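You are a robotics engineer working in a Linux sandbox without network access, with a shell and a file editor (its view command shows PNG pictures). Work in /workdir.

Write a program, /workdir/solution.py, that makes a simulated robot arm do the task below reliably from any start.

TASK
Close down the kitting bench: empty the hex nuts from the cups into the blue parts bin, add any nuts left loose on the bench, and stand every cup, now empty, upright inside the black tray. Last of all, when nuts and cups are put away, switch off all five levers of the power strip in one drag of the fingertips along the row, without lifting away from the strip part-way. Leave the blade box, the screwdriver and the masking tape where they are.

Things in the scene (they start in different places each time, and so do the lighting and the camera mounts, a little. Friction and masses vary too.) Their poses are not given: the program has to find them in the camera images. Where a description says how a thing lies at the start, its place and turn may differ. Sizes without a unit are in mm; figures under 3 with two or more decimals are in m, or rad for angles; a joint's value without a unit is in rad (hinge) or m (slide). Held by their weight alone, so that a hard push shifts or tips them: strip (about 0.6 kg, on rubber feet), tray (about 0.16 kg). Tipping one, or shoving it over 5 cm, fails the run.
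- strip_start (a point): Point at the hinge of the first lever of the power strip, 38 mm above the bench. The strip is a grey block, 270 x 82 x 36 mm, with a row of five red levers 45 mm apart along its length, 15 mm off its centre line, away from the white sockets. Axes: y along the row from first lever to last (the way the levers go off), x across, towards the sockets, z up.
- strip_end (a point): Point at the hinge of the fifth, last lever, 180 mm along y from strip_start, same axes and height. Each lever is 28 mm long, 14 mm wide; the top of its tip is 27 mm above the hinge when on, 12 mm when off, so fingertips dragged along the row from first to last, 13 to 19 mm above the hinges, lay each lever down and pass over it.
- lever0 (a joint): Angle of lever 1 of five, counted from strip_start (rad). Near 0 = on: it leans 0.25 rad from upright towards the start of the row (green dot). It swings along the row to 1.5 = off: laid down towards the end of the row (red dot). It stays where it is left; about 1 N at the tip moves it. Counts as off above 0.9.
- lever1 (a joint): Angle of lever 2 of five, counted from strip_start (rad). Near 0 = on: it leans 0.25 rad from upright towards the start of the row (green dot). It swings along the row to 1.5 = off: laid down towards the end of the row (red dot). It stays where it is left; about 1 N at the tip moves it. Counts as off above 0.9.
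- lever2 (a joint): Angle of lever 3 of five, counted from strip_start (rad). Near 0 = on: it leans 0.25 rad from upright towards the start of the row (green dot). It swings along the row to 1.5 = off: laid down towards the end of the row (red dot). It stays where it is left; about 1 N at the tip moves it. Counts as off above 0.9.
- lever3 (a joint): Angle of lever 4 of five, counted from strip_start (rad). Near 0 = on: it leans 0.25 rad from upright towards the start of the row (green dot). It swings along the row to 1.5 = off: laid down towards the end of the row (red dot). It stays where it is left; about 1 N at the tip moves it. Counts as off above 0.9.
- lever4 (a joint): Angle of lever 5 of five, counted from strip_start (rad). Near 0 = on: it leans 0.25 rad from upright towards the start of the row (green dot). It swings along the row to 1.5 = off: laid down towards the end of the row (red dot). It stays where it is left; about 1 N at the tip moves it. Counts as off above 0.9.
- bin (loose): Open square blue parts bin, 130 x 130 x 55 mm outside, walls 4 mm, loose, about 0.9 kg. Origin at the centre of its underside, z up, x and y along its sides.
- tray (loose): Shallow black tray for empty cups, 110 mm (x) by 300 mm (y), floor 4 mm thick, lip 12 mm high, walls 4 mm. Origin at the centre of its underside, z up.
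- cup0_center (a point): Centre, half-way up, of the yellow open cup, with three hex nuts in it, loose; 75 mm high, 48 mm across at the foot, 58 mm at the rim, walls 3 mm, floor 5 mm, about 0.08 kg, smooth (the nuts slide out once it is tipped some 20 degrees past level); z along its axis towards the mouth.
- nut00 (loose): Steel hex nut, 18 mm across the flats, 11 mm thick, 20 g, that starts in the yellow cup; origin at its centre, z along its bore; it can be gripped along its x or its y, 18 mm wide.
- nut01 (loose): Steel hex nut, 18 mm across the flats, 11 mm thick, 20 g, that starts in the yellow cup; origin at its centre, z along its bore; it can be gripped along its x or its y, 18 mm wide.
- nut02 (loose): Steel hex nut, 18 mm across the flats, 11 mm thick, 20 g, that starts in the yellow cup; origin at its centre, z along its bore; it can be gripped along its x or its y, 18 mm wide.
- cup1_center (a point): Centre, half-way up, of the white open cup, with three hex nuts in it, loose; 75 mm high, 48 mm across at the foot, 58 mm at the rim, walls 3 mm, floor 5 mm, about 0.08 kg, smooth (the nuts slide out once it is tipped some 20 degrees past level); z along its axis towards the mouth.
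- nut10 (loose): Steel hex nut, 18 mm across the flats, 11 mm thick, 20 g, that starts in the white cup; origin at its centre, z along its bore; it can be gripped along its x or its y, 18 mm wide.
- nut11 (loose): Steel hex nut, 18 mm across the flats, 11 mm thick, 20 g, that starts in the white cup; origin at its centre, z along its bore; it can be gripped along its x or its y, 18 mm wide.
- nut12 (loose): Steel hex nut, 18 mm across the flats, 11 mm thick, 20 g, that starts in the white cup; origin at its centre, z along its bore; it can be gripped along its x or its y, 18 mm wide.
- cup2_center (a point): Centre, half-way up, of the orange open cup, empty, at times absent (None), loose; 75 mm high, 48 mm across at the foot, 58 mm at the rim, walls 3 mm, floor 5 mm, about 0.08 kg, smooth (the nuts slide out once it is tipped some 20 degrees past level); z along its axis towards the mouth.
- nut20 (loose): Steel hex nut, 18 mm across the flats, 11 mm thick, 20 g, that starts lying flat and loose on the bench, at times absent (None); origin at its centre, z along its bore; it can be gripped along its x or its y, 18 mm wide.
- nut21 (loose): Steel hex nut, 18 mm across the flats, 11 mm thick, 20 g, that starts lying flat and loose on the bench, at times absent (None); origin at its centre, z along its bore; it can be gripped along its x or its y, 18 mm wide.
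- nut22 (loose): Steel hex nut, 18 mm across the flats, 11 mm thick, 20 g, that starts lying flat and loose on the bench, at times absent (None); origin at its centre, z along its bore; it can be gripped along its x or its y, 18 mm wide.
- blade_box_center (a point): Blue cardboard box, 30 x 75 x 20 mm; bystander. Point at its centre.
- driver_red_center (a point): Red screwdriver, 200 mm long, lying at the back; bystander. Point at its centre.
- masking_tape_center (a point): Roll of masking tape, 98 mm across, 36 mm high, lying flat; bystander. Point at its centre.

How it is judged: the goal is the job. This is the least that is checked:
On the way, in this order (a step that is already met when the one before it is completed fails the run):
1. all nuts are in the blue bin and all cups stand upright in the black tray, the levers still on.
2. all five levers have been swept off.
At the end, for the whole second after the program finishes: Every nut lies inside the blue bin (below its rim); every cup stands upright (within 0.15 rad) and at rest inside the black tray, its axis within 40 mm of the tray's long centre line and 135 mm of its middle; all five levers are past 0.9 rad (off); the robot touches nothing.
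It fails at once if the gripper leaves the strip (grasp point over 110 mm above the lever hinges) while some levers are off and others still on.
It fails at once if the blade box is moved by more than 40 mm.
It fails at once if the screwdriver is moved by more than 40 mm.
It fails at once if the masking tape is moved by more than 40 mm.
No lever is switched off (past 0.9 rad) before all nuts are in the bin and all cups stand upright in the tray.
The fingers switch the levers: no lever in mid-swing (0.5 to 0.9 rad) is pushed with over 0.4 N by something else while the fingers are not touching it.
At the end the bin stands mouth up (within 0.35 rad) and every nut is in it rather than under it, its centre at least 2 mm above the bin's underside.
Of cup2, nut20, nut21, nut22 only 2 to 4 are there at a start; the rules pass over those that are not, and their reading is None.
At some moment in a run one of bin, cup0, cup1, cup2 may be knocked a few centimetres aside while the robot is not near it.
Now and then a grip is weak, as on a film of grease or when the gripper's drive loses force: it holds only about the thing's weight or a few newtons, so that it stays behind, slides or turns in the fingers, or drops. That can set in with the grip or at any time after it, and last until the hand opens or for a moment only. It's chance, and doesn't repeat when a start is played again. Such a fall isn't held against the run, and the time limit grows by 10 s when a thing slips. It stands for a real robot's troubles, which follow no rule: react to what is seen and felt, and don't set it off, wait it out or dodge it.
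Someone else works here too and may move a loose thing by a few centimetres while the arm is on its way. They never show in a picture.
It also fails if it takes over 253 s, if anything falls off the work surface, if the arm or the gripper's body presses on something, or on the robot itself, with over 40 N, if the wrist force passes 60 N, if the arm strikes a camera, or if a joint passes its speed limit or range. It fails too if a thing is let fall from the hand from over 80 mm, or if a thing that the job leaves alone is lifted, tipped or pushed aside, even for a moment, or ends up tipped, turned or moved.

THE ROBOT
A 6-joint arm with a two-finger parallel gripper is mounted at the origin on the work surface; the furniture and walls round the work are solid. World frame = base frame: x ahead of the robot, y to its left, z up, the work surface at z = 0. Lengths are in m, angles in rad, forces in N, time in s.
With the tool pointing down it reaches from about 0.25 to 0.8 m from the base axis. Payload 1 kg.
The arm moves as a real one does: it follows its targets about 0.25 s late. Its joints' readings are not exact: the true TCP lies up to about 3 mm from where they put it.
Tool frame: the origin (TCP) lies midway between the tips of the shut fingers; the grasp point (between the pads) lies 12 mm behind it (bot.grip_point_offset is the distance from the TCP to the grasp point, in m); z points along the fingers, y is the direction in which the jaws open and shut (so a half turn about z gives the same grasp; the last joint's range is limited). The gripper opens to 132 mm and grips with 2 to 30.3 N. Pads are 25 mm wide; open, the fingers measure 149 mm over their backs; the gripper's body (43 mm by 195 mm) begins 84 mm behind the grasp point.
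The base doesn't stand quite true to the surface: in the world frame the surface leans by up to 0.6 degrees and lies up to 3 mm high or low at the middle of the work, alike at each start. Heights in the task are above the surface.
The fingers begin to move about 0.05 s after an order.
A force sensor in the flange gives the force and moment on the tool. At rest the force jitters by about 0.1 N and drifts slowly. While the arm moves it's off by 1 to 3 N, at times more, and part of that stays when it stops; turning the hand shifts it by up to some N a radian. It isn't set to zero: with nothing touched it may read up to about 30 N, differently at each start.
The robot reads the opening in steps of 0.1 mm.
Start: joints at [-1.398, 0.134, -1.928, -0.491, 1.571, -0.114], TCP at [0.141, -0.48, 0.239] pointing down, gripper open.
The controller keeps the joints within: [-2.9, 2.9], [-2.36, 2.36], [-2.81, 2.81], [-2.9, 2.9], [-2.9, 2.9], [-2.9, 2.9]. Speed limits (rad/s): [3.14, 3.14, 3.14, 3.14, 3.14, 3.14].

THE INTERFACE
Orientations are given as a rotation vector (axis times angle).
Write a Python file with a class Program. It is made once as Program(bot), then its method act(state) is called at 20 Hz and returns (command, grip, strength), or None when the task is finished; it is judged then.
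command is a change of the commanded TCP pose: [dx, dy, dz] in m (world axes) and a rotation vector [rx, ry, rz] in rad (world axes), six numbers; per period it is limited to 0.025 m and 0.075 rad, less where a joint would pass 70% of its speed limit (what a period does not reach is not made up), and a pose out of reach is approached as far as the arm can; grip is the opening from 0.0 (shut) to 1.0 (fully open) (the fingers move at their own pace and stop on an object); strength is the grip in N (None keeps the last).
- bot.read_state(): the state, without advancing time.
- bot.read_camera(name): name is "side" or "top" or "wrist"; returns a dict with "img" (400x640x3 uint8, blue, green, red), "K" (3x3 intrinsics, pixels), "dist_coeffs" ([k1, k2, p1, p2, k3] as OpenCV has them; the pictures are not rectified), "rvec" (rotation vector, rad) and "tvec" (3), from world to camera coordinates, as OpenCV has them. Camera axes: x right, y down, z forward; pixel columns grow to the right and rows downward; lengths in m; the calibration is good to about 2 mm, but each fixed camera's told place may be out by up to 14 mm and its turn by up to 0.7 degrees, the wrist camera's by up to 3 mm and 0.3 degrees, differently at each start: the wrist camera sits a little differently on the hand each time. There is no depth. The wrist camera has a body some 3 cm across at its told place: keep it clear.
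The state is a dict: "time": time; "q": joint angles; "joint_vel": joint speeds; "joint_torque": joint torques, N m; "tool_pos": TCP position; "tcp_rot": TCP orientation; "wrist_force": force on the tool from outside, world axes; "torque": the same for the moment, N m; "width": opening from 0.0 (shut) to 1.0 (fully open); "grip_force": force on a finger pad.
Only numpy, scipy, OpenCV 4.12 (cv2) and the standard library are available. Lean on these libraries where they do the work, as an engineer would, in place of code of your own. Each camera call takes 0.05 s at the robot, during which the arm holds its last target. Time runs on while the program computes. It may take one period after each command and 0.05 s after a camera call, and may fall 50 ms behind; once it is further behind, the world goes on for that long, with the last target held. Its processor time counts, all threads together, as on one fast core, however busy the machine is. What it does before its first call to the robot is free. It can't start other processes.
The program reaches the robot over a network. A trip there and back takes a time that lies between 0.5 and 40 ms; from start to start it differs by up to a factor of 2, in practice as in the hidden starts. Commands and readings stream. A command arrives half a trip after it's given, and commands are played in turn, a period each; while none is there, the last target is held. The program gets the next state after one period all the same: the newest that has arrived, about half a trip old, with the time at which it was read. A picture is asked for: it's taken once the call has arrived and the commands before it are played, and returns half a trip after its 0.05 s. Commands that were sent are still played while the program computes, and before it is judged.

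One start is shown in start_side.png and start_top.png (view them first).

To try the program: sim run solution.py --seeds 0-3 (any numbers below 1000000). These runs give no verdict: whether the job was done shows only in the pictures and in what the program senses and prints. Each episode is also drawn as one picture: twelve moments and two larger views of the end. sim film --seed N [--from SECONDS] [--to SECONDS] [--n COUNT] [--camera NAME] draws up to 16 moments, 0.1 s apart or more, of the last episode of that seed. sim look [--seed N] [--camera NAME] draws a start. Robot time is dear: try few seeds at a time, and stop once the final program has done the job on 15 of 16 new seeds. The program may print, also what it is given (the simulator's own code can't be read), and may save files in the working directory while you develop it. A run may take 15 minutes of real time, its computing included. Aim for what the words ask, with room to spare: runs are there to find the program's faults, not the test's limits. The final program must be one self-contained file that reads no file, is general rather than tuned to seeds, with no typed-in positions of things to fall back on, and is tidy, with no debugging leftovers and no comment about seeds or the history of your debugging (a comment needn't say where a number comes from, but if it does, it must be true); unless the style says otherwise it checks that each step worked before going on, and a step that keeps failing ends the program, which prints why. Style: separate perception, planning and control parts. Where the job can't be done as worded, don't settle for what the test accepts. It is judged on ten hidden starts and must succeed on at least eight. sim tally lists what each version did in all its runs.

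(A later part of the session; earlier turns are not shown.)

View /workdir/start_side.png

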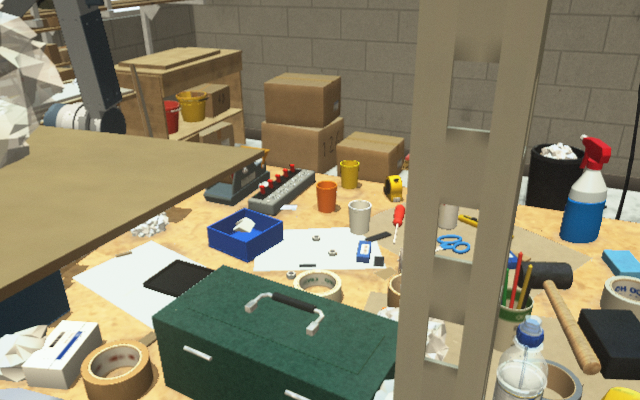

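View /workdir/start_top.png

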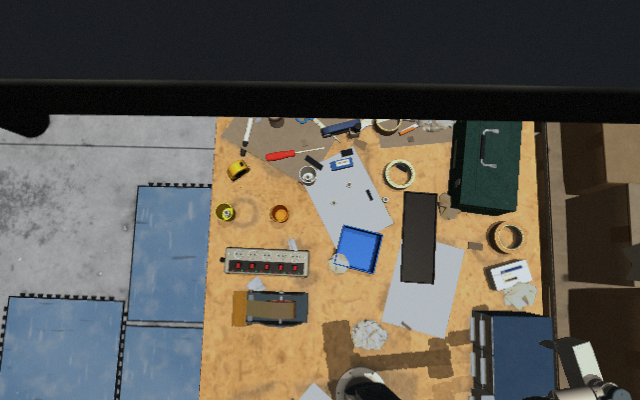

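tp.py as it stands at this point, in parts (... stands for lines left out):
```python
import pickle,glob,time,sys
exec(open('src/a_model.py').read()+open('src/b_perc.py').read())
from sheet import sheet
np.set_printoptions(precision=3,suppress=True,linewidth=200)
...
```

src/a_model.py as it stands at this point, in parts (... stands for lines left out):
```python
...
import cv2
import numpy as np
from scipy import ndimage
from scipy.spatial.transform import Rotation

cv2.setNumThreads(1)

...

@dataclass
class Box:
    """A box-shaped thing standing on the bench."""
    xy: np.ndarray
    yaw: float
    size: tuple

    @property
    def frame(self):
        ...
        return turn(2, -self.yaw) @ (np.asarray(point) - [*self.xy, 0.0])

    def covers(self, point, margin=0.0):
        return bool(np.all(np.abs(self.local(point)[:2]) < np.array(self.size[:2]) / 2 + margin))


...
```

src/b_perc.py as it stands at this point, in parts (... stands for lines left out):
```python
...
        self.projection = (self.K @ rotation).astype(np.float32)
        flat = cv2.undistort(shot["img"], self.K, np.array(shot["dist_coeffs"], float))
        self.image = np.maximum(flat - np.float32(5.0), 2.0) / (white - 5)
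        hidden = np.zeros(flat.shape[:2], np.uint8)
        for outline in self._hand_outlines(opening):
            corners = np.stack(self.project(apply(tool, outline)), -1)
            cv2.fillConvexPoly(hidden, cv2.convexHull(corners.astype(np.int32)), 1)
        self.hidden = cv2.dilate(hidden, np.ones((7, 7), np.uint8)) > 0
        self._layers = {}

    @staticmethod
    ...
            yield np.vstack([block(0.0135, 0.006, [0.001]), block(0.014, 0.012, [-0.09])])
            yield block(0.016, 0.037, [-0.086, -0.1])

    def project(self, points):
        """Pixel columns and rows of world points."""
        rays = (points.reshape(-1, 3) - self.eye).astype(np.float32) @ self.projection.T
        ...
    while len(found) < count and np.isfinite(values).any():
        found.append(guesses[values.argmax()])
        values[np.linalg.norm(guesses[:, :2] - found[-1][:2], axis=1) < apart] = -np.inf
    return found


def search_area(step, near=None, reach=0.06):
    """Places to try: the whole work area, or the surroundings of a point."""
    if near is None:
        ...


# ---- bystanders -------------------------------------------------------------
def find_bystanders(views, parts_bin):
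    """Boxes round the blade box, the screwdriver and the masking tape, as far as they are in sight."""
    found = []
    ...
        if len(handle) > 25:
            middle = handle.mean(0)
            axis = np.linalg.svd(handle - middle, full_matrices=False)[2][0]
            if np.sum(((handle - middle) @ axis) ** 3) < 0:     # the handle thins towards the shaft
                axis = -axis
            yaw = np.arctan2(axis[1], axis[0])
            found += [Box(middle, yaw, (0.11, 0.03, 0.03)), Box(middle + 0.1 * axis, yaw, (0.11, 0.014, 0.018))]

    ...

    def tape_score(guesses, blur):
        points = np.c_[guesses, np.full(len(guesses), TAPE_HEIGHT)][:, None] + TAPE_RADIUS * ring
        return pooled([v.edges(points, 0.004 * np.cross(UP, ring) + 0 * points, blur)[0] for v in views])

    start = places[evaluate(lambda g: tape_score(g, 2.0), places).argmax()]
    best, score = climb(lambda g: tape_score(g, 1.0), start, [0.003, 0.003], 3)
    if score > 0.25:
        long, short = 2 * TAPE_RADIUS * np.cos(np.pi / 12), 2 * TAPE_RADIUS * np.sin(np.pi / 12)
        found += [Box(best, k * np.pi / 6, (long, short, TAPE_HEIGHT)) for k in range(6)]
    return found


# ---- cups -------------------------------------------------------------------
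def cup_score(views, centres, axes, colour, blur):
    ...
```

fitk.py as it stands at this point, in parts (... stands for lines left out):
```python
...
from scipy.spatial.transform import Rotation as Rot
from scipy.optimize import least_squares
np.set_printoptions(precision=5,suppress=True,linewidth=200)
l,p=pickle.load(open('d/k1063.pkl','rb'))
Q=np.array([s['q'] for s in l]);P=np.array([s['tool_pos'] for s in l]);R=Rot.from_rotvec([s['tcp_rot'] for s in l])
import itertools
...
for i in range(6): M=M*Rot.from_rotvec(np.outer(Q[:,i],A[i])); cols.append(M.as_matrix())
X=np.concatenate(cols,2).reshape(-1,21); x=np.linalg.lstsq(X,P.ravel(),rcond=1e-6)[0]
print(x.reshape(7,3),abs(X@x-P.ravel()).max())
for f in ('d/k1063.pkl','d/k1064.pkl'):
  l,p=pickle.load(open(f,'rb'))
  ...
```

```bash
cd /workdir; python3 - <<'E'
s=open('src/a_model.py').read()
s=s.replace('''    """A box-shaped thing standing on the bench."""
    xy: np.ndarray
    yaw: float
    size: tuple
''','''    """A box, or an upright cylinder, standing on the bench."""
    xy: np.ndarray
    yaw: float
    size: tuple
    round: bool = False
''')
s=s.replace('''        return bool(np.all(np.abs(self.local(point)[:2]) < np.array(self.size[:2]) / 2 + margin))''','''        offset = np.abs(self.local(point)[:2])
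        return bool(np.all((np.linalg.norm(offset) if self.round else offset) < np.array(self.size[:2]) / 2 + margin))''')
s=s.replace("import Rotation\n","import Rotation, Slerp\n")
open('src/a_model.py','w').write(s)
s=open('src/b_perc.py').read()
a=s.index("        long, short = 2"); b=s.index("    return found\n\n\n# ---- cups")
s=s[:a]+"        found.append(Box(best, 0.0, (2 * TAPE_RADIUS, 2 * TAPE_RADIUS, TAPE_HEIGHT), round=True))\n"+s[b:]
s=s.replace('''            if np.sum(((handle - middle) @ axis) ** 3) < 0:     # the handle thins towards the shaft
                axis = -axis
''','''            axis = max((axis, -axis), key=lambda way: shaft_evidence(views, middle, way))
''')
s=s.replace('''def find_bystanders''','''def shaft_evidence(views, handle, way):
    """Edges that run on from the screwdriver's handle in a direction."""
    along = np.r_[way, 0.0]
    points = np.r_[handle, 0.012] + grid(np.linspace(-0.008, 0.008, 9), np.linspace(0.06, 0.13, 8)) @ [
        np.cross(UP, along), along]
    points = points.reshape(9, 8, 3)
    return pooled([view.edges(points, 0.004 * along, 0.8)[0] for view in views]).max()


def find_bystanders''')
s=s.replace("points, 0.004 * np.cross(UP, ring) + 0 * points, blur","points, 0.004 * np.cross(UP, ring), blur")
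s=s.replace('''    def project(self, points):''','''    def hide(self, cup):
        """Leave a held cup out of what is read from now on."""
        ring = (CUP_RIM_RADIUS + 0.002) * heading(np.arange(16) * np.pi / 8)
        outline = apply(cup.frame, np.vstack([ring + UP * CUP_HEIGHT / 2, ring - UP * CUP_HEIGHT / 2]))
        self._cover(outline)
        self._layers.clear()

    def _cover(self, outline):
        corners = np.stack(self.project(outline), -1).astype(np.int32)
        mask = cv2.fillConvexPoly(np.zeros(self.hidden.shape, np.uint8), cv2.convexHull(corners), 1)
        self.hidden |= cv2.dilate(mask, np.ones((7, 7), np.uint8)) > 0

    def project(self, points):''')
a=s.index("        hidden = np.zeros(flat"); b=s.index("        self._layers = {}")
s=s[:a]+'''        self.hidden = np.zeros(flat.shape[:2], bool)
        for outline in self._hand_outlines(opening):
            self._cover(apply(tool, outline))
'''+s[b:]
s+='''def loose_nuts(views, scene):
    """Nuts outside the bin on which two views agree."""
    def loose(point):
        return not (scene.bin.covers(point, 0.003) or scene.strip.covers(point, 0.005)
                    or any(box.covers(point, 0.002) for box in scene.bystanders if not box.round)
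                    or any(np.linalg.norm((cup.centre - point)[:2]) < 0.03 for cup in scene.cups.values()))

    sightings = sorted((nut for view in views for nut in find_nuts(view, least=0.35) if loose(nut.centre)),
                       key=lambda nut: -nut.score)
    nuts = []
    for nut in sightings:
        support = sum(np.linalg.norm(nut.centre - other.centre) < 0.007 for other in sightings)
        if ((support >= 2 and nut.score > 0.48 or nut.score > 0.62)
                and all(np.linalg.norm(nut.centre - other.centre) > 0.014 for other in nuts)):
            nuts.append(nut)
    return nuts


'''
open('src/b_perc.py','w').write(s)
E
cat > src/c_plan.py <<'E'
# =============================================================================
# Planning: kinematics, clearances, grasps and paths (arrays of 4 x 4 tool poses)
# =============================================================================
def forward(q):
    """Tool poses for joint angles (N, 6)."""
    swing = turn(2, q[:, 0])
    upper, fore, link = (swing @ turn(1, a) for a in (q[:, 1], q[:, 1] - q[:, 2], q[:, 1] - q[:, 2] + q[:, 3]))
    rotation = link @ turn(2, q[:, 4]) @ turn(1, -q[:, 5]) @ np.array([[0, -1, 0], [0, 0, -1], [1, 0, 0]])
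    return pose(SHOULDER_HEIGHT * UP + SIDE_OFFSET * swing[..., 1] + UPPER_ARM * upper[..., 2]
                + FOREARM * fore[..., 2] + WRIST_LINK * link[..., 2] + TOOL_LENGTH * rotation[..., 2], rotation)


def inverse(tools):
    """Elbow-up joint angles for tool poses (..., 4, 4); NaN where the arm cannot go with room to spare."""
    x, y, z, position = (tools[..., :3, k] for k in range(4))
    wrist = position - TOOL_LENGTH * z
    with np.errstate(invalid="ignore"):
        q1 = np.arctan2(wrist[..., 1], wrist[..., 0]) - np.arcsin(SIDE_OFFSET / np.hypot(wrist[..., 0], wrist[..., 1]))
        ahead = heading(q1)
        q5 = np.arccos(np.clip(-(z * np.cross(UP, ahead)).sum(-1), -1, 1))
        pitch = np.pi / 2 + np.arctan2(-(z * ahead).sum(-1), -z[..., 2])
        link = np.sin(pitch)[..., None] * ahead + np.cos(pitch)[..., None] * UP
        q6 = np.arctan2(-(link * y).sum(-1), (link * x).sum(-1))
        end = wrist - WRIST_LINK * link - SHOULDER_HEIGHT * UP
        out, high = (end * ahead).sum(-1), end[..., 2]
        bend = np.arccos((out ** 2 + high ** 2 - UPPER_ARM ** 2 - FOREARM ** 2) / (2 * UPPER_ARM * FOREARM))
        q2 = np.arctan2(out, high) - np.arctan2(FOREARM * np.sin(bend), UPPER_ARM + FOREARM * np.cos(bend))
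        q = np.stack([q1, q2, -bend, pitch - q2 - bend, q5, q6], -1)
        fine = ((np.abs(q) < JOINT_LIMITS - 0.12).all(-1) & (bend > 0.35) & (q5 > 0.35)
                & (q[..., 3] > -2.3) & (q[..., 3] < 1.4))      # keeps the hand away from the forearm
    return np.where(fine[..., None], q, np.nan)


def hand_spheres(opening):
    """Rows of (x, y, z, radius) in the tool frame: the fingers, and the rest of the hand."""
    fingers = np.array([[x, side * (opening / 2 + radius), -depth, radius]
                        for depth, radius in zip((0.004, 0.013, 0.024, 0.036, 0.05, 0.065, 0.08),
                                                 (0.004, 0.0045, 0.005, 0.0055, 0.006, 0.0065, 0.007))
                        for x in (radius - 0.0125, 0.0, 0.0125 - radius) for side in (-1, 1)])
    slides = grid([-0.008, 0.008], np.outer([-1, 1], opening / 2 + np.array([0.01, 0.028])).ravel(), [-0.094], [0.008])
    body = grid([-0.016, 0.016], np.linspace(-0.092, 0.092, 9), [-0.102, -0.165], [0.006])
    return fingers, np.vstack([slides, body, [*CAMERA_IN_TOOL, 0.026], [0.0, 0.0, -TOOL_LENGTH, 0.055]])


def cup_spheres(cup_in_tool):
    ring = heading(np.arange(10) * np.pi / 5)
    points = np.vstack([(CUP_RADIUS + CUP_TAPER * h - 0.003) * ring + h * UP for h in (-0.0345, 0.0, 0.0345)])
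    return np.c_[apply(cup_in_tool, points), np.full(len(points), 0.003)]


class Obstacles:
    """The scene as boxes and cylinders, for measuring how much room the robot has."""

    def __init__(self, scene, without=None):
        self.solids = []
        for box in (scene.bin, scene.tray):
            half = np.array(box.size) / 2
            self._add(box.frame, [0.0, 0.0, WALL / 2], [*half[:2], WALL / 2])
            for axis, side in grid([0, 1], [-1, 1]):
                across = np.eye(3)[axis] * (half[axis] - WALL / 2)
                self._add(box.frame, side * across + half[2] * UP, half - across)
        for box in (scene.strip, *scene.bystanders):
            self._add(box.frame, box.size[2] / 2 * UP, np.array(box.size) / 2, box.round)
        self._add(scene.strip.frame, HINGES[2], [0.012, 0.105, 0.032])
        for cup in scene.cups.values():
            if cup.colour != without:
                self._add(cup.frame, np.zeros(3), [CUP_RIM_RADIUS, CUP_RIM_RADIUS, CUP_HEIGHT / 2], True)

    def _add(self, frame, centre, half, is_round=False):
        self.solids.append((np.linalg.inv(frame @ pose(centre)).astype(np.float32), np.float32(half), is_round))

    def distance(self, points):
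        """Distance of world points from the nearest thing, negative inside one."""
        flat = np.ascontiguousarray(points.reshape(-1, 3).T, np.float32)
        nearest = np.full(flat.shape[1], np.inf, np.float32)
        for into, half, is_round in self.solids:
            local = np.abs(into[:3, :3] @ flat + into[:3, 3:])
            if is_round:
                local[0], local[1] = np.hypot(local[0], local[1]), 0.0
            gap = local - half[:, None]
            nearest = np.minimum(nearest, np.sqrt((np.maximum(gap, 0) ** 2).sum(0)) + np.minimum(gap.max(0), 0))
        return nearest.reshape(points.shape[:-1])

    def _above_clutter(self, points, radii, least):
        """Room under the robot's bulk; the bench round the work area is not surveyed, so it is given a wide berth."""
        x, y, z = np.moveaxis(points, -1, 0)
        room = np.minimum(z - least, np.maximum(z - 0.13, np.minimum(x - WORK_X[0], WORK_X[1] + 0.03 - x)))
        room = np.minimum(room, np.maximum(z - 0.21, y - WORK_Y[0]))
        return (np.minimum(room, self.distance(points)) - radii).min(-1)

    def room(self, tools, opening, held=None):
        """Least clearance of fingers, hand, wrist and a held cup at each pose; -1 if out of reach."""
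        q = inverse(tools)
        reachable = np.isfinite(q[..., 0])
        room = np.full(reachable.shape, -1.0)
        if not reachable.any():
            return room
        tools, q = tools[reachable], q[reachable]
        fingers, hand = hand_spheres(opening)
        if held is not None:
            fingers = np.vstack([fingers, cup_spheres(held)])
        pitch = (q[:, 1] - q[:, 2] + q[:, 3])[:, None]
        ahead = heading(q[:, 0])
        link = np.sin(pitch) * ahead + np.cos(pitch) * UP
        wrist = tools[:, :3, 3] - TOOL_LENGTH * tools[:, :3, 2]
        joint = wrist - WRIST_LINK * link
        arm = np.stack([(wrist + joint) / 2, joint, joint - 0.09 * np.cross(UP, ahead)], 1)
        bulk = np.concatenate([apply(tools, hand[:, :3]), arm], 1)
        room[reachable] = np.minimum((self.distance(apply(tools, fingers[:, :3])) - fingers[:, 3]).min(-1),
                                     self._above_clutter(bulk, np.r_[hand[:, 3], [0.055] * 3], 0.045) - 0.003)
        return room


def shifted(tool, offset):
    return pose(offset) @ tool


def backed_off(tool, distance):
    return tool @ pose([0.0, 0.0, -distance])


def straight(start, end, count=12):
    share = np.linspace(0.0, 1.0, count)
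    rotations = Slerp([0, 1], Rotation.from_matrix([start[:3, :3], end[:3, :3]]))(share)
    return pose(start[:3, 3] + share[:, None] * (end[:3, 3] - start[:3, 3]), rotations.as_matrix())


def effort(start, q):
    """Roughly the time that the joints need to go from one posture to others; inf if out of reach."""
    return np.nan_to_num((np.abs(q - start) * [1.4, 1.4, 1.0, 0.8, 0.8, 0.7]).max(-1), nan=np.inf)


def crowding(room, wanted=0.012):
    """Cost of having less room than wanted."""
    return np.where(room > 0.001, 4.0 * (1.0 - np.minimum(room, wanted) / wanted) ** 2, np.inf)


def smooth_joints(path):
    q = inverse(path)
    return bool(np.isfinite(q).all() and np.abs(np.diff(q, axis=0)).max() < 0.6)


def transit(obstacles, start, goal, opening):
    """Legs that take the hand to a pose, joint by joint, rising first if things are in the way."""
    for lift in (0.0, 0.03, 0.06, 0.1, 0.15, 0.2):
        level = min(start[2, 3], goal[2, 3]) + lift
        first, last = (shifted(tool, UP * max(level - tool[2, 3], 0.0)) for tool in (start, goal))
        ends = inverse(np.stack([first, last]))
        if np.isfinite(ends).all():
            across = forward(np.linspace(*ends, 30))
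            if obstacles is None:
                return [across]
            room = obstacles.room(across, opening)
            if room.min() >= min(0.015, room[0] - 0.001, room[-1] - 0.001):
                return [straight(start, first), across, straight(last, goal)]
    raise Failure("no free way for the hand")


# ---- cups -------------------------------------------------------------------
CUP_GRIP_HEIGHT = 0.010         # of the grasp point, above the cup's centre
CUP_OPENING = 0.086
CUP_STANDOFF = 0.09
CARRY_HEIGHT = 0.09             # of the cup's foot
POUR_TILT = np.radians(124)
AZIMUTHS = np.arange(-np.pi, np.pi, np.pi / 12)


def cup_grip(slant):
    """The tool in the frame of a cup that it grips from the side, slanted from the cup's axis."""
    return pose(CUP_GRIP_HEIGHT * UP, pointing_down(0.0, -slant)) @ pose([0.0, 0.0, GRASP_DEPTH])


def held_frame(tool, cup):
    """The cup's frame in the tool's, its x pointing away from the hand."""
    axis = tool[:3, :3].T @ cup.axis
    side = unit(np.array([0.0, -1.0, 0.0]) + axis * axis[1])
    centre = apply(np.linalg.inv(tool), cup.centre[None])[0]
    return pose(centre, np.stack([np.cross(side, axis), side, axis], 1))


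def plan_cup_grasp(scene, cup, q_now, then_pour):
    """A slanted grasp across the cup, from which it can be tipped over without turning the hand upside down."""
    slants = np.radians([52, 58, 45] if cup.upright else [52, 60, 68])
    options = grid(slants, np.arange(-np.pi, np.pi, np.pi / 24))
    tools = cup.frame @ pose(np.zeros(3), turn(2, options[:, 1])) @ cup_grip(options[:, 0])
    obstacles = Obstacles(scene, without=cup.colour)
    best = (np.inf, None, None)
    for opening, penalty in ((CUP_OPENING, 0.0), (0.068, 1.5)):
        ways = np.stack([backed_off(tools, d) for d in (0.0, 0.03, 0.06, CUP_STANDOFF)], 1)
        room = obstacles.room(ways, opening).min(1)
        lowest = apply(tools, hand_spheres(opening)[0][:, :3])[..., 2].min(1)
        room = np.where(lowest > 0.012, room, -1.0)
        q = inverse(tools)
        onward = inverse(shifted(tools, [*((scene.bin if then_pour else scene.tray).xy - cup.centre[:2]), 0.09]))
        cost = (crowding(room, 0.015) + 0.6 * effort(q_now, q) + 2.0 * np.abs(options[:, 0] - slants[0]) + penalty
                + 0.4 * np.minimum(effort(q, onward), 2.5) + 0.5 * np.abs(np.nan_to_num(q[:, 5])))
        if not cup.upright:
            cost += 6.0 * np.abs(tools[:, 2, 1])
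        if cost.min() < best[0]:
            best = (cost.min(), tools[cost.argmin()], opening)
        if best[0] < 3.0:
            break
    if best[1] is None:
        raise Failure(f"no room to grasp the {cup.colour} cup")
    return best[1:]


def carry(obstacles, start, goal, held, opening):
    """Path that takes a held cup from one upright pose to another, keeping it upright; None if there is none."""
    first, last = start @ held, goal @ held
    yaws = [np.arctan2(frame[1, 0], frame[0, 0]) for frame in (first, last)]
    share = np.linspace(0.0, 1.0, 30)
    swing = (yaws[1] - yaws[0] + np.pi) % (2 * np.pi) - np.pi
    leans = [turn(2, -yaw) @ frame[:3, :3] for yaw, frame in zip(yaws, (first, last))]
    line = straight(pose(first[:3, 3], leans[0]), pose(last[:3, 3], leans[1]), len(share))
    for total in (swing, swing - np.copysign(2 * np.pi, swing)):
        for arch in (0.0, 0.04, 0.1):
            cups = pose(line[:, :3, 3] + arch * np.sin(np.pi * share)[:, None] * UP,
                        turn(2, yaws[0] + total * share) @ line[:, :3, :3])
            path = cups @ np.linalg.inv(held)
            if smooth_joints(path) and obstacles.room(path, opening, held).min() > 0.006:
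                return path
    return None


def over_levers(strip, start, ends):
    """Share of each straight way that leads over the strip, where a falling cup could switch a lever."""
    points = start + np.linspace(0, 1, 12)[:, None] * (ends - start)[:, None]
    local = apply(np.linalg.inv(strip.frame), points)
    return ((np.abs(local[..., 0] + 0.015) < 0.055) & (np.abs(local[..., 1]) < 0.14)).mean(1)


def best_carry(scene, obstacles, start, goals, costs, held, opening):
    """The cheapest of the goals to which the cup can be carried: its index and the path."""
    costs = (costs + effort(inverse(start), inverse(goals))
             + 2.0 * over_levers(scene.strip, (start @ held)[:3, 3], (goals @ held)[:, :3, 3]))
    for index in np.argsort(costs)[:10]:
        path = carry(obstacles, start, goals[index], held, opening) if np.isfinite(costs[index]) else None
        if path is not None:
            return index, path
    raise Failure("no way to carry the cup")


def pour_path(parts_bin, azimuth, held, count=25):
    """Tip the cup away from the hand, bringing its lip down to just above the bin's rim, short of its middle."""
    tilt = np.linspace(0.0, POUR_TILT, count)
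    lip = np.array([CUP_RIM_RADIUS, 0.0, CUP_HEIGHT / 2])
    rotation = turn(2, azimuth) @ turn(1, tilt)
    foot_below_lip = CUP_HEIGHT * np.cos(tilt) - (CUP_RIM_RADIUS - CUP_FOOT_RADIUS) * np.sin(tilt)
    lowest = BIN_SIZE[2] + np.interp(tilt, [0.0, 1.5, 1.9], [CARRY_HEIGHT - BIN_SIZE[2], 0.014, 0.005])
    short = np.interp(tilt, [0.0, 0.8, 1.6, POUR_TILT], [0.09, 0.03, 0.02, 0.01])
    lips = np.r_[parts_bin.xy, 0.0] - short[:, None] * heading(azimuth)
    lips[:, 2] = lowest + np.maximum(foot_below_lip, 0.0)
    return pose(lips - rotation @ lip, rotation) @ np.linalg.inv(held)


def plan_pour(scene, obstacles, tool, held, opening):
    """The side from which to pour, and the way to where the pouring begins."""
    paths = np.stack([pour_path(scene.bin, azimuth, held, 9) for azimuth in AZIMUTHS])
    q = inverse(paths)
    costs = (crowding(obstacles.room(paths, opening, held).min(1), 0.008)
             + 2.0 * effort(0.0, np.abs(np.diff(q, axis=1)).max(1) * 4))
    index, way = best_carry(scene, obstacles, tool, paths[:, 0], costs, held, opening)
    return AZIMUTHS[index], way


def standing(spots, azimuths, floor, held):
    """Tool poses that stand the held cup upright on spots (x, y)."""
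    centres = np.c_[spots, np.full(len(spots), floor + CUP_HEIGHT / 2)]
    return pose(centres, turn(2, azimuths)) @ np.linalg.inv(held)


def plan_set_down(scene, obstacles, tool, held, opening, spots, spot_costs, floor):
    """Choose a spot and a side from which to stand the cup there: the pose, and the way to above it."""
    options = grid(np.arange(len(spots)), AZIMUTHS)
    index = options[:, 0].astype(int)
    tools = standing(spots[index], options[:, 1], floor, held)
    above = shifted(tools, UP * (CARRY_HEIGHT - floor))
    room = np.minimum(obstacles.room(np.stack([tools, backed_off(tools, 0.04), backed_off(tools, CUP_STANDOFF)], 1),
                                     0.078).min(1), obstacles.room(above, opening, held))
    best, way = best_carry(scene, obstacles, tool, above, crowding(room, 0.014) + spot_costs[index], held, opening)
    return tools[best], way


def tray_spots(scene, colour):
    """Free spots on the tray's centre line; those that leave room for the other cups cost least."""
    along = np.array([-0.095, 0.0, 0.095, -0.048, 0.048, -0.11, 0.11])
    spots = apply(scene.tray.frame, along[:, None] * [1.0, 0.0, 0.0])[:, :2]
    free = np.array([all(np.linalg.norm(cup.centre[:2] - spot) > 0.07
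                         for cup in scene.cups.values() if cup.colour != colour) for spot in spots])
    if not free.any():
        raise Failure("no free spot in the tray")
    return spots[free], np.array([0.0, 0.4, 0.0, 3.0, 3.0, 1.5, 1.5])[free]


def bench_spots(scene, obstacles, near):
    """Free spots on the bench close to a point."""
    spots = grid(np.arange(WORK_X[0] + 0.08, WORK_X[1] - 0.08, 0.02), np.arange(WORK_Y[0] + 0.1, WORK_Y[1] - 0.08, 0.02))
    room = obstacles.distance(np.c_[spots, np.full(len(spots), 0.006)])
    for nut in scene.nuts:
        room = np.minimum(room, np.linalg.norm(spots - nut.centre[:2], axis=1) - 0.005)
    costs = np.where(room > 0.042, 12.0 * np.linalg.norm(spots - near[:2], axis=1) - 20 * np.minimum(room, 0.06), np.inf)
    best = np.array(peaks(np.c_[spots, costs], -costs, 5, 0.04))
    if not len(best):
        raise Failure("no free spot on the bench")
    return best[:, :2], best[:, 2]


# ---- nuts and levers --------------------------------------------------------
HOVER = 0.105                   # TCP height that clears everything in the work area


def looking_at(point, height, yaw=None):
    """Tool pose, pointing down, that has a point in the open part of the wrist picture."""
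    yaw = np.arctan2(point[1], point[0]) / 2 if yaw is None else yaw
    return pose(np.r_[point[:2], height] - 0.035 * heading(yaw), pointing_down(yaw))


def plan_nut_grasp(scene, nut, q_now):
    """Fingers straight down on two opposite flats, where they have most room."""
    options = grid(nut.yaw + np.arange(6) * np.pi / 3, [0.0, -0.2, 0.2], [0.0, -0.005, 0.005])
    rotations = pointing_down(options[:, 0] + options[:, 1] + np.pi / 2)
    tools = pose(nut.centre + 0.002 * UP + options[:, 2:] * rotations[..., 0], rotations)
    obstacles = Obstacles(scene)
    best = (np.inf, None, None)
    for opening, penalty in ((0.04, 0.0), (0.03, 1.0)):
        room = obstacles.room(np.stack([shifted(tools, UP * h) for h in (0.008, 0.04, 0.08)], 1), opening).min(1)
        tips = apply(tools, hand_spheres(opening)[0][:6, :3])
        for other in scene.nuts:
            if np.linalg.norm(other.centre - nut.centre) > 0.012:
                room = np.minimum(room, np.linalg.norm((tips - other.centre)[..., :2], axis=-1).min(1) - 0.014)
        cost = (crowding(room) + 0.6 * effort(q_now, inverse(tools)) + penalty
                + 4.0 * np.abs(options[:, 1]) + 150.0 * np.abs(options[:, 2]))
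        if cost.min() < best[0]:
            best = (cost.min(), tools[cost.argmin()], opening)
    if best[1] is None:
        raise Failure("no room to grasp a nut")
    return best[1:]


def on_lever_row(strip, along, height):
    """Tool pose over the row of levers, the pads' width across it and the camera away from the base."""
    yaw = strip.yaw if heading(strip.yaw)[:2] @ strip.xy > 0 else strip.yaw + np.pi
    return pose(apply(strip.frame, np.array([[HINGES[0, 0], along, height]]))[0], pointing_down(yaw))


E
cat > src/d_ctrl.py <<'E'
# =============================================================================
# Control: generators that yield one command per period
# =============================================================================
class Slip(Failure):
    """What was held has moved in the fingers or left them."""


class Arm:
    def __init__(self, bot):
        self.bot = bot
        self.state = bot.read_state()
        self.target = self.tool             # the commanded pose, the sum of the commands given
        self.opening, self.strength = FULL_OPENING, 25.0
        self.held_width = None              # set while the grip is being watched
        self.white = None

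    @property
    def tool(self):
        return pose(self.state["tool_pos"], Rotation.from_rotvec(self.state["tcp_rot"]).as_matrix())

    @property
    def width(self):
        return self.state["width"] * FULL_OPENING

    @property
    def force(self):
        return np.array(self.state["wrist_force"])

    def look(self):
        shot = self.bot.read_camera("wrist")
        if self.white is None:
            self.white = paper_white(shot)
        return View(shot, self.tool, self.width, self.white)

    def step(self, target=None):
        target = self.target if target is None else target
        command = np.r_[target[:3, 3] - self.target[:3, 3],
                        Rotation.from_matrix(target[:3, :3] @ self.target[:3, :3].T).as_rotvec()]
        self.target = target
        yield command, self.opening / FULL_OPENING, self.strength
        if self.held_width is not None and self.width < self.held_width - 0.008:
            self.held_width = None
            raise Slip("it dropped from the fingers")

    def wait(self, seconds):
        for _ in range(round(seconds / PERIOD)):
            yield from self.step()

    def settle(self, speed=0.03):
        """Wait until the joints have caught up with the commands."""
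        yield from self.wait(0.2)
        for _ in range(20):
            if np.abs(self.state["joint_vel"]).max() < speed:
                break
            yield from self.step()

    def follow(self, path, speed=0.4, turning=1.2, force_limit=25.0):
        """Play a path from rest to rest; on meeting something, go back a little and fail."""
        rotations = Rotation.from_matrix(path[:, :3, :3])
        needs = np.maximum.reduce([np.linalg.norm(np.diff(path[:, :3, 3], axis=0), axis=1) / speed,
                                   (rotations[1:] * rotations[:-1].inv()).magnitude() / turning,
                                   np.nan_to_num(np.abs(np.diff(inverse(path), axis=0))).max(1) / 1.7])
        if needs.sum() < 1e-3:
            return
        times = np.r_[0.0, np.cumsum(needs + 1e-6)]
        cruise = np.ones(int(np.ceil(times[-1] / PERIOD)))
        pace = np.convolve(cruise, np.hanning(min(len(cruise) + 6, 11))[1:-1])
        when = np.minimum(np.cumsum(pace) / pace.sum(), 1.0) * times[-1]
        targets = pose(np.stack([np.interp(when, times, path[:, k, 3]) for k in range(3)], 1),
                       Slerp(times, rotations)(when).as_matrix())
        forces = [self.force]
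        for count, target in enumerate(targets):
            yield from self.step(target)
            forces.append(self.force)
            if np.linalg.norm(forces[-1] - forces[max(len(forces) - 8, 0)]) > force_limit:
                for earlier in targets[max(count - 14, 0):count][::-1]:
                    yield from self.step(earlier)
                raise Failure("the hand met something")

    def line(self, goal, speed=0.3, force_limit=25.0):
        yield from self.follow(straight(self.target, goal), speed, force_limit=force_limit)

    def rise(self, height):
        """Go straight up to a TCP height, or as near to it as the arm can."""
        for lift in np.linspace(height - self.target[2, 3], 0.0, 5):
            goal = shifted(self.target, UP * max(lift, 0.0))
            if np.isfinite(inverse(goal)).all():
                yield from self.line(goal, 0.25)
                return

    def set_fingers(self, opening):
        self.opening, self.held_width = opening, None
        for _ in range(20):
            yield from self.step()
            if abs(self.width - opening) < 0.002:
                break

    def grasp(self, narrowest, widest):
        """Shut the fingers, and check that they have stopped on something of the expected width."""
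        while self.opening > 0.0:
            self.opening = max(self.opening - 0.005, 0.0) if self.opening > narrowest - 0.01 else 0.0
            yield from self.step()
        widths = []
        while len(widths) < 25 and (len(widths) < 5 or np.ptp(widths[-4:]) > 0.00025):
            yield from self.step()
            widths.append(self.width)
        if not narrowest < self.width < widest:
            raise Failure(f"the fingers shut to {1000 * self.width:.0f} mm")
        self.held_width = self.width

    def touch_down(self, depth, speed=0.004, force=2.5):
        """Creep down until something is felt and stop just clear of it; returns the TCP's height there, or None."""
        yield from self.settle()
        forces = [self.force[2]]
        for _ in range(round(depth / speed / PERIOD)):
            yield from self.step(shifted(self.target, -UP * speed * PERIOD))
            if self.force[2] - np.median(forces[-10:]) > force:
                height = self.tool[2, 3]
                yield from self.step(shifted(self.target, UP * (height + 0.001 - self.target[2, 3])))
                return height
            forces.append(self.force[2])
        return None


E
cat > src/e_job.py <<'E'
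# =============================================================================
# The job
# =============================================================================
SURVEY_STOPS = ((0.47, -0.06), (0.60, -0.02), (0.60, 0.28), (0.47, 0.30))   # TCP places that cover the work area
SURVEY_HEIGHT = 0.28
ATTEMPTS = 5


class Job:
    def __init__(self, arm):
        self.arm, self.scene = arm, Scene()
        self.empty = {"orange"}             # colours of the cups that hold no nuts
        self.failures = {}

    def say(self, text):
        print(f"{self.arm.state['time']:6.1f} s  {text}")

    def run(self):
        try:
            yield from self.arm.rise(SURVEY_HEIGHT + 0.02)
            yield from self.put_away()
            yield from self.switch_off()
            self.say("done")
        except Failure as why:
            self.say(f"stopped: {why}")
        yield from self.arm.settle()

    def attempt(self, name, step):
        """Run a step; after a failure get clear and return False, but give up on one that keeps failing."""
        try:
            yield from step
            return True
        except Failure as why:
            self.say(f"{name}: {why}")
            self.failures[name] = self.failures.get(name, 0) + 1
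            yield from self.get_clear()
            if self.failures[name] >= ATTEMPTS:
                raise Failure(f"{name} keeps failing: {why}") from why
            return False

    def get_clear(self):
        arm = self.arm
        yield from arm.set_fingers(min(arm.width + 0.016, FULL_OPENING))
        if arm.target[2, 3] < 0.1:
            yield from arm.line(backed_off(arm.target, 0.06), 0.15)
        yield from arm.rise(0.16)

    def go(self, goal, opening):
        """Take the hand, empty or with a nut, to a pose clear of things."""
        arm = self.arm
        obstacles = Obstacles(self.scene) if self.scene.bin else None
        for leg in transit(obstacles, arm.target, goal, max(opening, arm.width)):
            yield from arm.follow(leg)

    def view_from(self, goal, opening):
        if self.arm.held_width is None:
            self.arm.opening = opening
        yield from self.go(goal, opening)
        yield from self.arm.settle()
        return self.arm.look()

    # ---- looking ------------------------------------------------------------
    def survey(self):
        """Look over the whole work area and find everything in it."""
        scene, views = self.scene, []
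        for stop in SURVEY_STOPS:
            views.append((yield from self.view_from(pose([*stop, SURVEY_HEIGHT], pointing_down(0.0)), 0.0)))
        first = scene.bin is None
        scene.bin, scene.tray = find_bin(views), find_tray(views, scene.tray) or scene.tray
        scene.strip = scene.strip or find_strip(views)
        for name in ("bin", "tray", "strip"):
            if getattr(scene, name) is None:
                raise Failure(f"cannot find the {name}")
        if first:
            scene.bystanders = find_bystanders(views, scene.bin)
        for colour in ("yellow", "white", "orange") if first else list(scene.cups):
            cup = find_upright_cup(views, colour)
            if not first and (cup is None or cup.score < 0.4):
                fallen = find_fallen_cup(views, colour)
                cup = max((c for c in (cup, fallen) if c), key=lambda c: c.score, default=None)
            if cup and cup.score > CUP_SEEN:
                scene.cups[colour] = cup
            elif not first or colour != "orange":
                raise Failure(f"cannot find the {colour} cup")
        scene.nuts = loose_nuts(views, scene)
        self.say(f"seen: cups {', '.join(scene.cups)}; {len(scene.nuts)} loose nuts")

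    def is_put_away(self, cup):
        along, across, height = np.abs(self.scene.tray.local(cup.centre))
        return cup.colour in self.empty and cup.upright and along < 0.128 and across < 0.032 and height < 0.05

    def put_away(self):
        """Work until a fresh survey finds nothing left to do."""
        scene = self.scene
        while True:
            yield from self.survey()
            cups = [cup for cup in scene.cups.values() if not self.is_put_away(cup)]
            if not cups and not scene.nuts:
                return
            for cup in sorted(cups, key=lambda cup: (cup.upright, cup.centre[1])):
                if not (yield from self.attempt(f"{cup.colour} cup", self.clear_cup(cup.colour))):
                    break
            else:
                while scene.nuts:
                    nut = min(scene.nuts, key=lambda nut: np.linalg.norm(nut.centre - self.arm.target[:3, 3]))
                    if not (yield from self.attempt("loose nut", self.clear_nut(nut))):
                        break

    # ---- cups ---------------------------------------------------------------
    def clear_cup(self, colour):
        yield from self.pick_cup(colour)
        if colour not in self.empty:
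            yield from self.pour(colour)
        yield from self.stand_in_tray(colour)

    def relocate_cup(self, view, cup):
        if not cup.upright:
            found = refit_cup([view], cup, 0.002, 0.05)
        else:
            floor = WALL if self.scene.tray.covers(cup.centre) or self.scene.bin.covers(cup.centre) else 0.0
            found = find_upright_cup([view], cup.colour, cup.centre, floor)
        if found is None or found.score < CUP_SEEN:
            raise Failure("it is not where it was")
        self.scene.cups[cup.colour] = found
        return found

    def pick_cup(self, colour):
        arm, scene = self.arm, self.scene
        cup = scene.cups[colour]
        for _ in range(3):
            grasp, opening = plan_cup_grasp(scene, cup, inverse(arm.target), colour not in self.empty)
            view = yield from self.view_from(backed_off(grasp, CUP_STANDOFF), opening)
            before, cup = cup, self.relocate_cup(view, cup)
            if np.linalg.norm(cup.centre - before.centre) < 0.01:
                grasp = shifted(grasp, cup.centre - before.centre)
                break
        else:
            raise Failure("it does not keep still")
        yield from arm.line(backed_off(grasp, 0.06), 0.2)
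        yield from arm.line(grasp, 0.12, force_limit=8.0)
        yield from arm.settle(0.05)
        yield from arm.grasp(0.044, 0.063)
        self.held = held_frame(arm.tool, cup)
        yield from arm.line(shifted(arm.target, UP * (CARRY_HEIGHT + CUP_HEIGHT / 2 - cup.centre[2])), 0.2)
        yield from self.check_held(colour)

    def check_held(self, colour):
        """See how the cup sits in the fingers; returns the view, with the cup left out."""
        arm = self.arm
        yield from arm.settle()
        view, frame = arm.look(), arm.tool @ self.held
        cup = find_held_cup(view, arm.tool, Cup(colour, frame[:3, 3], frame[:3, 2]))
        self.say(f"held {cup.score:.2f} {(1000*(held_frame(arm.tool, cup)-self.held)[:3,3]).round(1)} {np.degrees(np.arccos(min(1,cup.axis@frame[:3,2]))):.1f} w {arm.width*1000:.1f} f {arm.state['grip_force']:.1f}")
        view.hide(cup)
        return view

    def pour(self, colour):
        arm, scene = self.arm, self.scene
        obstacles = Obstacles(scene, without=colour)
        for _ in range(3):
            azimuth, way = plan_pour(scene, obstacles, arm.target, self.held, arm.width)
            yield from arm.follow(way, 0.3)
            view = yield from self.check_held(colour)
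            before, scene.bin = scene.bin, find_bin([view], scene.bin.xy)
            if scene.bin is None:
                scene.bin = before
                raise Failure("the bin is not where it was")
            self.say(f"az {azimuth:.2f} bin {(scene.bin.xy-before.xy)*1000}")
            obstacles = Obstacles(scene, without=colour)
            if np.linalg.norm(scene.bin.xy - before.xy) < 0.012:
                break
        path = pour_path(scene.bin, azimuth, self.held)
        yield from arm.follow(np.concatenate([[arm.target], path[1:14]]), 0.25, 1.1)
        yield from arm.follow(path[13:], 0.2, 0.7)
        yield from arm.wait(0.3)
        yield from self.check_held(colour)
        self.empty.add(colour)
        yield from arm.follow(path[::-1])

    def stand_in_tray(self, colour):
        arm, scene = self.arm, self.scene
        obstacles = Obstacles(scene, without=colour)
        goal, way = plan_set_down(scene, obstacles, arm.target, self.held, arm.width, *tray_spots(scene, colour), WALL)
        yield from arm.follow(way, 0.3)
        view = yield from self.check_held(colour)
        tray = find_tray([view], scene.tray)
        self.say(f"tray {tray and (tray.xy-scene.tray.xy)*1000}")
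        yield from arm.line(shifted(goal, UP * 0.008), 0.2)
        h = yield from arm.touch_down(0.014, 0.006)
        self.say(f"touch {h and (h-goal[2,3])*1000}")
        yield from arm.set_fingers(0.078)
        yield from arm.line(backed_off(arm.target, CUP_STANDOFF), 0.2)
        yield from arm.settle()
        cup = self.relocate_cup(arm.look(), Cup(colour, (goal @ self.held)[:3, 3], UP))
        if not self.is_put_away(cup):
            raise Failure("it does not stand in the tray")
        self.say(f"{colour} cup stands in the tray {scene.tray.local(cup.centre)} {cup.score}")

    # ---- nuts ---------------------------------------------------------------
    def relocate_nut(self, view, nut, reach):
        others = [other for other in self.scene.nuts if other is not nut]
        found = [seen for seen in find_nuts(view, nut.centre, reach, 0.4)
                 if not self.scene.bin.covers(seen.centre) and not self.scene.strip.covers(seen.centre)
                 and all(np.linalg.norm(seen.centre - other.centre) > 0.01 for other in others)]
        if not found:
            raise Failure("it is not where it was")
        seen = max(found, key=lambda seen: seen.score - 3.0 * np.linalg.norm(seen.centre - nut.centre))
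        moved = seen.centre - nut.centre
        nut.centre, nut.yaw = seen.centre, nut_yaw(view, seen)
        self.say(f"nut {seen.score:.2f} {moved*1000} {np.degrees(nut.yaw):.0f}")
        return moved

    def clear_nut(self, nut):
        arm, scene = self.arm, self.scene
        view = yield from self.view_from(looking_at(nut.centre, HOVER), 0.04)
        self.relocate_nut(view, nut, 0.06)
        scene.bin = find_bin([view], scene.bin.xy) or scene.bin
        for _ in range(3):
            grasp, opening = plan_nut_grasp(scene, nut, inverse(arm.target))
            arm.opening = opening
            yield from self.go(shifted(grasp, UP * (HOVER - grasp[2, 3])), opening)
            yield from arm.line(shifted(grasp, UP * 0.035), 0.2)
            yield from arm.settle()
            moved = self.relocate_nut(arm.look(), nut, 0.05)
            if np.linalg.norm(moved) < 0.006:
                grasp = shifted(grasp, moved)
                break
            yield from arm.rise(HOVER)
        else:
            raise Failure("it does not keep still")
        yield from arm.line(shifted(grasp, UP * 0.012), 0.1)
        yield from arm.line(grasp, 0.02, force_limit=5.0)
        floor = yield from arm.touch_down(0.014)
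        self.say(f"floor {floor}")
        if floor is None:
            raise Failure("the bench was not felt")
        yield from arm.grasp(0.009, 0.024)
        self.say(f"w {arm.width}")
        yield from arm.rise(HOVER)
        view = yield from self.view_from(looking_at(scene.bin.xy, HOVER + 0.02), arm.width)
        scene.bin = find_bin([view], scene.bin.xy) or scene.bin
        over = pose([*scene.bin.xy, HOVER - 0.02], arm.target[:3, :3])
        yield from arm.line(over, 0.25)
        yield from arm.line(shifted(over, UP * (0.05 - over[2, 3])), 0.15, force_limit=8.0)
        yield from arm.settle(0.08)
        yield from arm.set_fingers(0.04)
        yield from arm.rise(HOVER)
        scene.nuts = [other for other in scene.nuts if other is not nut]
        self.say("a loose nut is in the bin")

    # ---- levers -------------------------------------------------------------
    def switch_off(self):
        """Feel the strip's height at both ends, then drag the shut fingertips along the row."""
        arm, scene = self.arm, self.scene
        view = yield from self.view_from(shifted(on_lever_row(scene.strip, 0.0, 0.15), -0.04 * unit(np.r_[scene.strip.xy, 0.0])), 0.0)
        strip = scene.strip = find_strip([view], scene.strip) or scene.strip
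        end, tops = HINGES[-1, 1] + 0.028, {}
        for along in (end, -end):
            yield from arm.rise(HOVER - 0.01)
            yield from self.go(on_lever_row(strip, along, HOVER - 0.01), 0.0)
            yield from arm.settle(0.08)
            yield from arm.line(on_lever_row(strip, along, STRIP_SIZE[2] + 0.010), 0.12, force_limit=8.0)
            tops[along] = yield from arm.touch_down(0.018)
            if tops[along] is None:
                raise Failure("the top of the strip was not felt")
        self.say(f"tops {tops}")
        above_top = HINGES[0, 2] - STRIP_SIZE[2] + 0.0155
        yield from arm.line(on_lever_row(strip, -end, tops[-end] + above_top), 0.05)
        yield from arm.settle()
        yield from arm.line(on_lever_row(strip, end + 0.004, tops[end] + above_top), 0.06, force_limit=15.0)
        yield from arm.settle()
        yield from arm.rise(HOVER)
        yield from arm.line(shifted(on_lever_row(strip, 0.0, HOVER), -0.04 * unit(np.r_[scene.strip.xy, 0.0])))
        yield from arm.settle()
        self.say(f"levers {levers_off(arm.look(), strip)}")


class Program:
    def __init__(self, bot):
        self.arm = Arm(bot)
        self.commands = Job(self.arm).run()

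    def act(self, state):
        self.arm.state = state
        return next(self.commands, None)
E
cat > src/z_debug.py <<'E'

# ---- development only
import pickle, os, traceback
np.set_printoptions(precision=3,suppress=True,linewidth=200)
_P=Program; _look=Arm.look; _LOG=[]; _PICS=[]; _SAY=[]
def _look2(self):
    rc=self.bot.read_camera
    class B:
        def read_camera(s,n):
            c=rc(n); _PICS.append(dict(c,st=dict(self.state),name=n)); return c
    b=self.bot; self.bot=B()
    try: return _look(self)
    finally: self.bot=b
Arm.look=_look2
class Program(_P):
    def act(self,st):
        try: r=super().act(st)
        except Exception: traceback.print_exc(); print(traceback.format_exc()); r=None
        _LOG.append(dict(st,target=self.arm.target,opening=self.arm.opening,held=self.arm.held_width))
        if r is None or (len(_LOG)%100==0 and False):
            fn='d/r%d.pkl'%os.getpid(); pickle.dump((_LOG,_PICS,self.arm.white),open(fn,'wb')); print(fn)
        return r
E
cat > mk.sh <<'E'
cat src/[a-e]_*.py > solution.py; cat solution.py src/z_debug.py > dev.py
E
sh mk.sh; cat > t3.py <<'E'
from solution import *
import pickle,glob,time
np.set_printoptions(precision=2,suppress=True,linewidth=200)
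l,p=pickle.load(open('d/k1063.pkl','rb'))
Q=np.array([s['q'] for s in l]); T=forward(Q); print(abs(T[:,:3,3]-[s['tool_pos'] for s in l]).max(),np.nanmax(abs(inverse(T)-Q)),np.isnan(inverse(T)).sum())
from tp import mk
import tp
for f in sorted(glob.glob('d/s*')):
    P=[c for c in pickle.load(open(f,'rb'))[1] if c['name']=='wrist']
    w=paper_white(P[1]); V=[mk(c,w) for c in P]
    S=Scene(find_bin(V),find_tray(V),find_strip(V)); S.bystanders=find_bystanders(V,S.bin)
    for c in ('yellow','white','orange'):
        k=find_upright_cup(V,c)
        if k and k.score>.27: S.cups[c]=k
    S.nuts=loose_nuts(V,S); print(f,S.bin.xy,len(S.nuts))
    tool=pose([.47,.3,.28],pointing_down(0.))
    for cup in sorted(S.cups.values(),key=lambda c:c.centre[1]):
      try:
        t=time.process_time()
        g,o=plan_cup_grasp(S,cup,inverse(tool),True); transit(Obstacles(S),tool,backed_off(g,.09),o)
        h=held_frame(g,cup); ob=Obstacles(S,cup.colour); tool=shifted(g,UP*.09); out=[cup.colour,cup.centre[:2],o,'slant %.0f'%np.degrees(np.arccos(-g[2,2])),'az %.0f'%np.degrees(np.arctan2(g[1,2],g[0,2])),'room %.0f'%(1e3*ob.room(g[None],o)[0])]
        az,way=plan_pour(S,ob,tool,h,.055); pp=pour_path(S.bin,az,h); tool=way[-1]; out+=['pour %.0f'%np.degrees(az),inverse(pp[-1]),'%.0f'%(1e3*ob.room(pp,.055,h).min())]
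        goal,way=plan_set_down(S,ob,tool,h,.055,*tray_spots(S,cup.colour),WALL); tool=backed_off(goal,.09)
        S.cups[cup.colour]=Cup(cup.colour,(goal@h)[:3,3],UP)
        print('  ',*out,'place',goal[:2,3],'%.0f'%np.degrees(np.arctan2(goal[1,2],goal[0,2])),'t %.2f'%(time.process_time()-t))
      except Failure as e: print('  ',cup.colour,e)
    for n in S.nuts:
        try: g,o=plan_nut_grasp(S,n,inverse(looking_at(n.centre,.1))); print('   nut',o,Obstacles(S).room(shifted(g,UP*.008)[None],o)*1e3)
        except Failure as e: print(e)
E
OMP_NUM_THREADS=1 python3 t3.py
```

```text
3.608224830031759e-16 1.1102230246251565e-15 0
d/s1187.pkl [ 0.419 -0.017] 1
   white [0.593 0.174] 0.086 slant 52 az 76 room 26 pour -75 [-0.497  0.611 -1.79   0.299  2.333  0.315] 7 place [ 0.585 -0.194] -105 t 0.07
   orange no way to carry the cup
   yellow no way to carry the cup
   nut 0.04 [14.811]
d/s1190.pkl [0.437 0.079] 2
   orange [0.683 0.172] 0.086 slant 52 az 76 room 23 pour 105 [ 0.447  0.608 -2.169 -0.691  0.363 -1.027] 5 place [ 0.64  -0.109] -75 t 0.06
   yellow [0.549 0.217] 0.086 slant 52 az -67 room 8 pour -45 [-0.182  0.749 -1.504  0.513  2.141  0.21 ] 7 place [ 0.445 -0.107] -105 t 0.05
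   white no way to carry the cup
   nut 0.04 [26.01]
   nut 0.04 [18.094]
d/s1191.pkl [0.437 0.077] 3
   white no way to carry the cup
   yellow no way to carry the cup
   orange no way to carry the cup
   nut 0.04 [24.912]
   nut 0.04 [46.332]
   nut 0.04 [24.195]
d/s1192.pkl [0.522 0.025] 3
   orange [0.635 0.16 ] 0.086 slant 52 az -59 room 17 pour -60 [-0.299  0.874 -1.265  0.585  2.275  0.28 ] 7 place [ 0.547 -0.162] -90 t 0.06
   yellow no way to carry the cup
   white [0.61  0.349] 0.086 slant 52 az -52 room 30 pour -60 [-0.299  0.874 -1.265  0.585  2.275  0.28 ] 7 place [ 0.351 -0.143] -135 t 0.06
   nut 0.04 [10.964]
   nut 0.04 [23.089]
   nut 0.04 [23.595]
d/s1221.pkl [0.51  0.012] 2
   yellow no way to carry the cup
   white no way to carry the cup
   orange [0.536 0.389] 0.086 slant 52 az 98 room 22 pour -45 [-0.265  0.948 -1.106  0.73   2.063  0.175] 7 place [ 0.517 -0.188] -105 t 0.06
   nut 0.04 [40.33]
   nut 0.04 [25.575]
d/s1224.pkl [0.433 0.02 ] 2
   white no way to carry the cup
   orange no way to carry the cup
   yellow [0.561 0.376] 0.086 slant 52 az -59 room 20 pour -90 [-0.473  0.525 -2.026 -0.03   2.581  0.544] 7 place [ 0.618 -0.198] -105 t 0.06
   nut 0.04 [21.529]
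   nut 0.04 [43.1]
d/s1227.pkl [0.487 0.048] 3
   yellow no way to carry the cup
   white no way to carry the cup
   orange no way to carry the cup
   nut 0.04 [53.5]
   nut 0.04 [48.42]
   nut 0.04 [22.404]
d/s1230.pkl [ 0.504 -0.033] 2
   yellow [0.66  0.152] 0.086 slant 52 az -59 room 16 pour -75 [-0.453  0.78  -1.464  0.438  2.372  0.342] 7 place [ 0.649 -0.198] -90 t 0.06
   orange no way to carry the cup
   white no way to carry the cup
   nut 0.04 [27.173]
   nut 0.04 [29.706]
d/s1253.pkl [ 0.518 -0.028] 2
   white no way to carry the cup
   orange [0.662 0.276] 0.086 slant 52 az -52 room 17 pour -75 [-0.434  0.804 -1.418  0.45   2.389  0.355] 7 place [ 0.519 -0.182] -105 t 0.06
   yellow [0.549 0.448] 0.086 slant 52 az -52 room 16 pour -60 [-0.38   0.906 -1.197  0.647  2.2    0.239] 7 place [ 0.323 -0.184] -150 t 0.05
   nut 0.04 [11.141]
   nut 0.04 [24.61]
d/s1256.pkl [0.435 0.026] 2
   white [0.596 0.264] 0.086 slant 52 az 83 room 21 pour -60 [-0.344  0.691 -1.625  0.424  2.233  0.256] 7 place [ 0.529 -0.179] -105 t 0.05
   yellow no way to carry the cup
   nut 0.04 [22.222]
   nut 0.04 [51.064]
d/s1264.pkl [0.451 0.05 ] 3
   white [0.644 0.248] 0.086 slant 52 az -52 room 18 pour -60 [-0.292  0.71  -1.592  0.421  2.281  0.283] 7 place [ 0.405 -0.121] -105 t 0.05
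   yellow no way to carry the cup
   orange no way to carry the cup
   nut 0.04 [44.355]
   nut 0.04 [8.718]
   nut 0.04 [53.5]
d/s1267.pkl [0.579 0.124] 3
   white [0.524 0.281] 0.086 slant 52 az -59 room 10 pour -90 [-0.188  0.77  -1.759 -0.435  2.777  1.018] 7 place [ 0.553 -0.17 ] -105 t 0.05
   yellow [0.593 0.351] 0.086 slant 52 az -52 room 15 pour -90 [-0.188  0.77  -1.759 -0.435  2.777  1.018] 7 place [ 0.359 -0.173] -135 t 0.05
   nut 0.04 [15.056]
   nut 0.04 [34.558]
   nut 0.04 [25.277]
```

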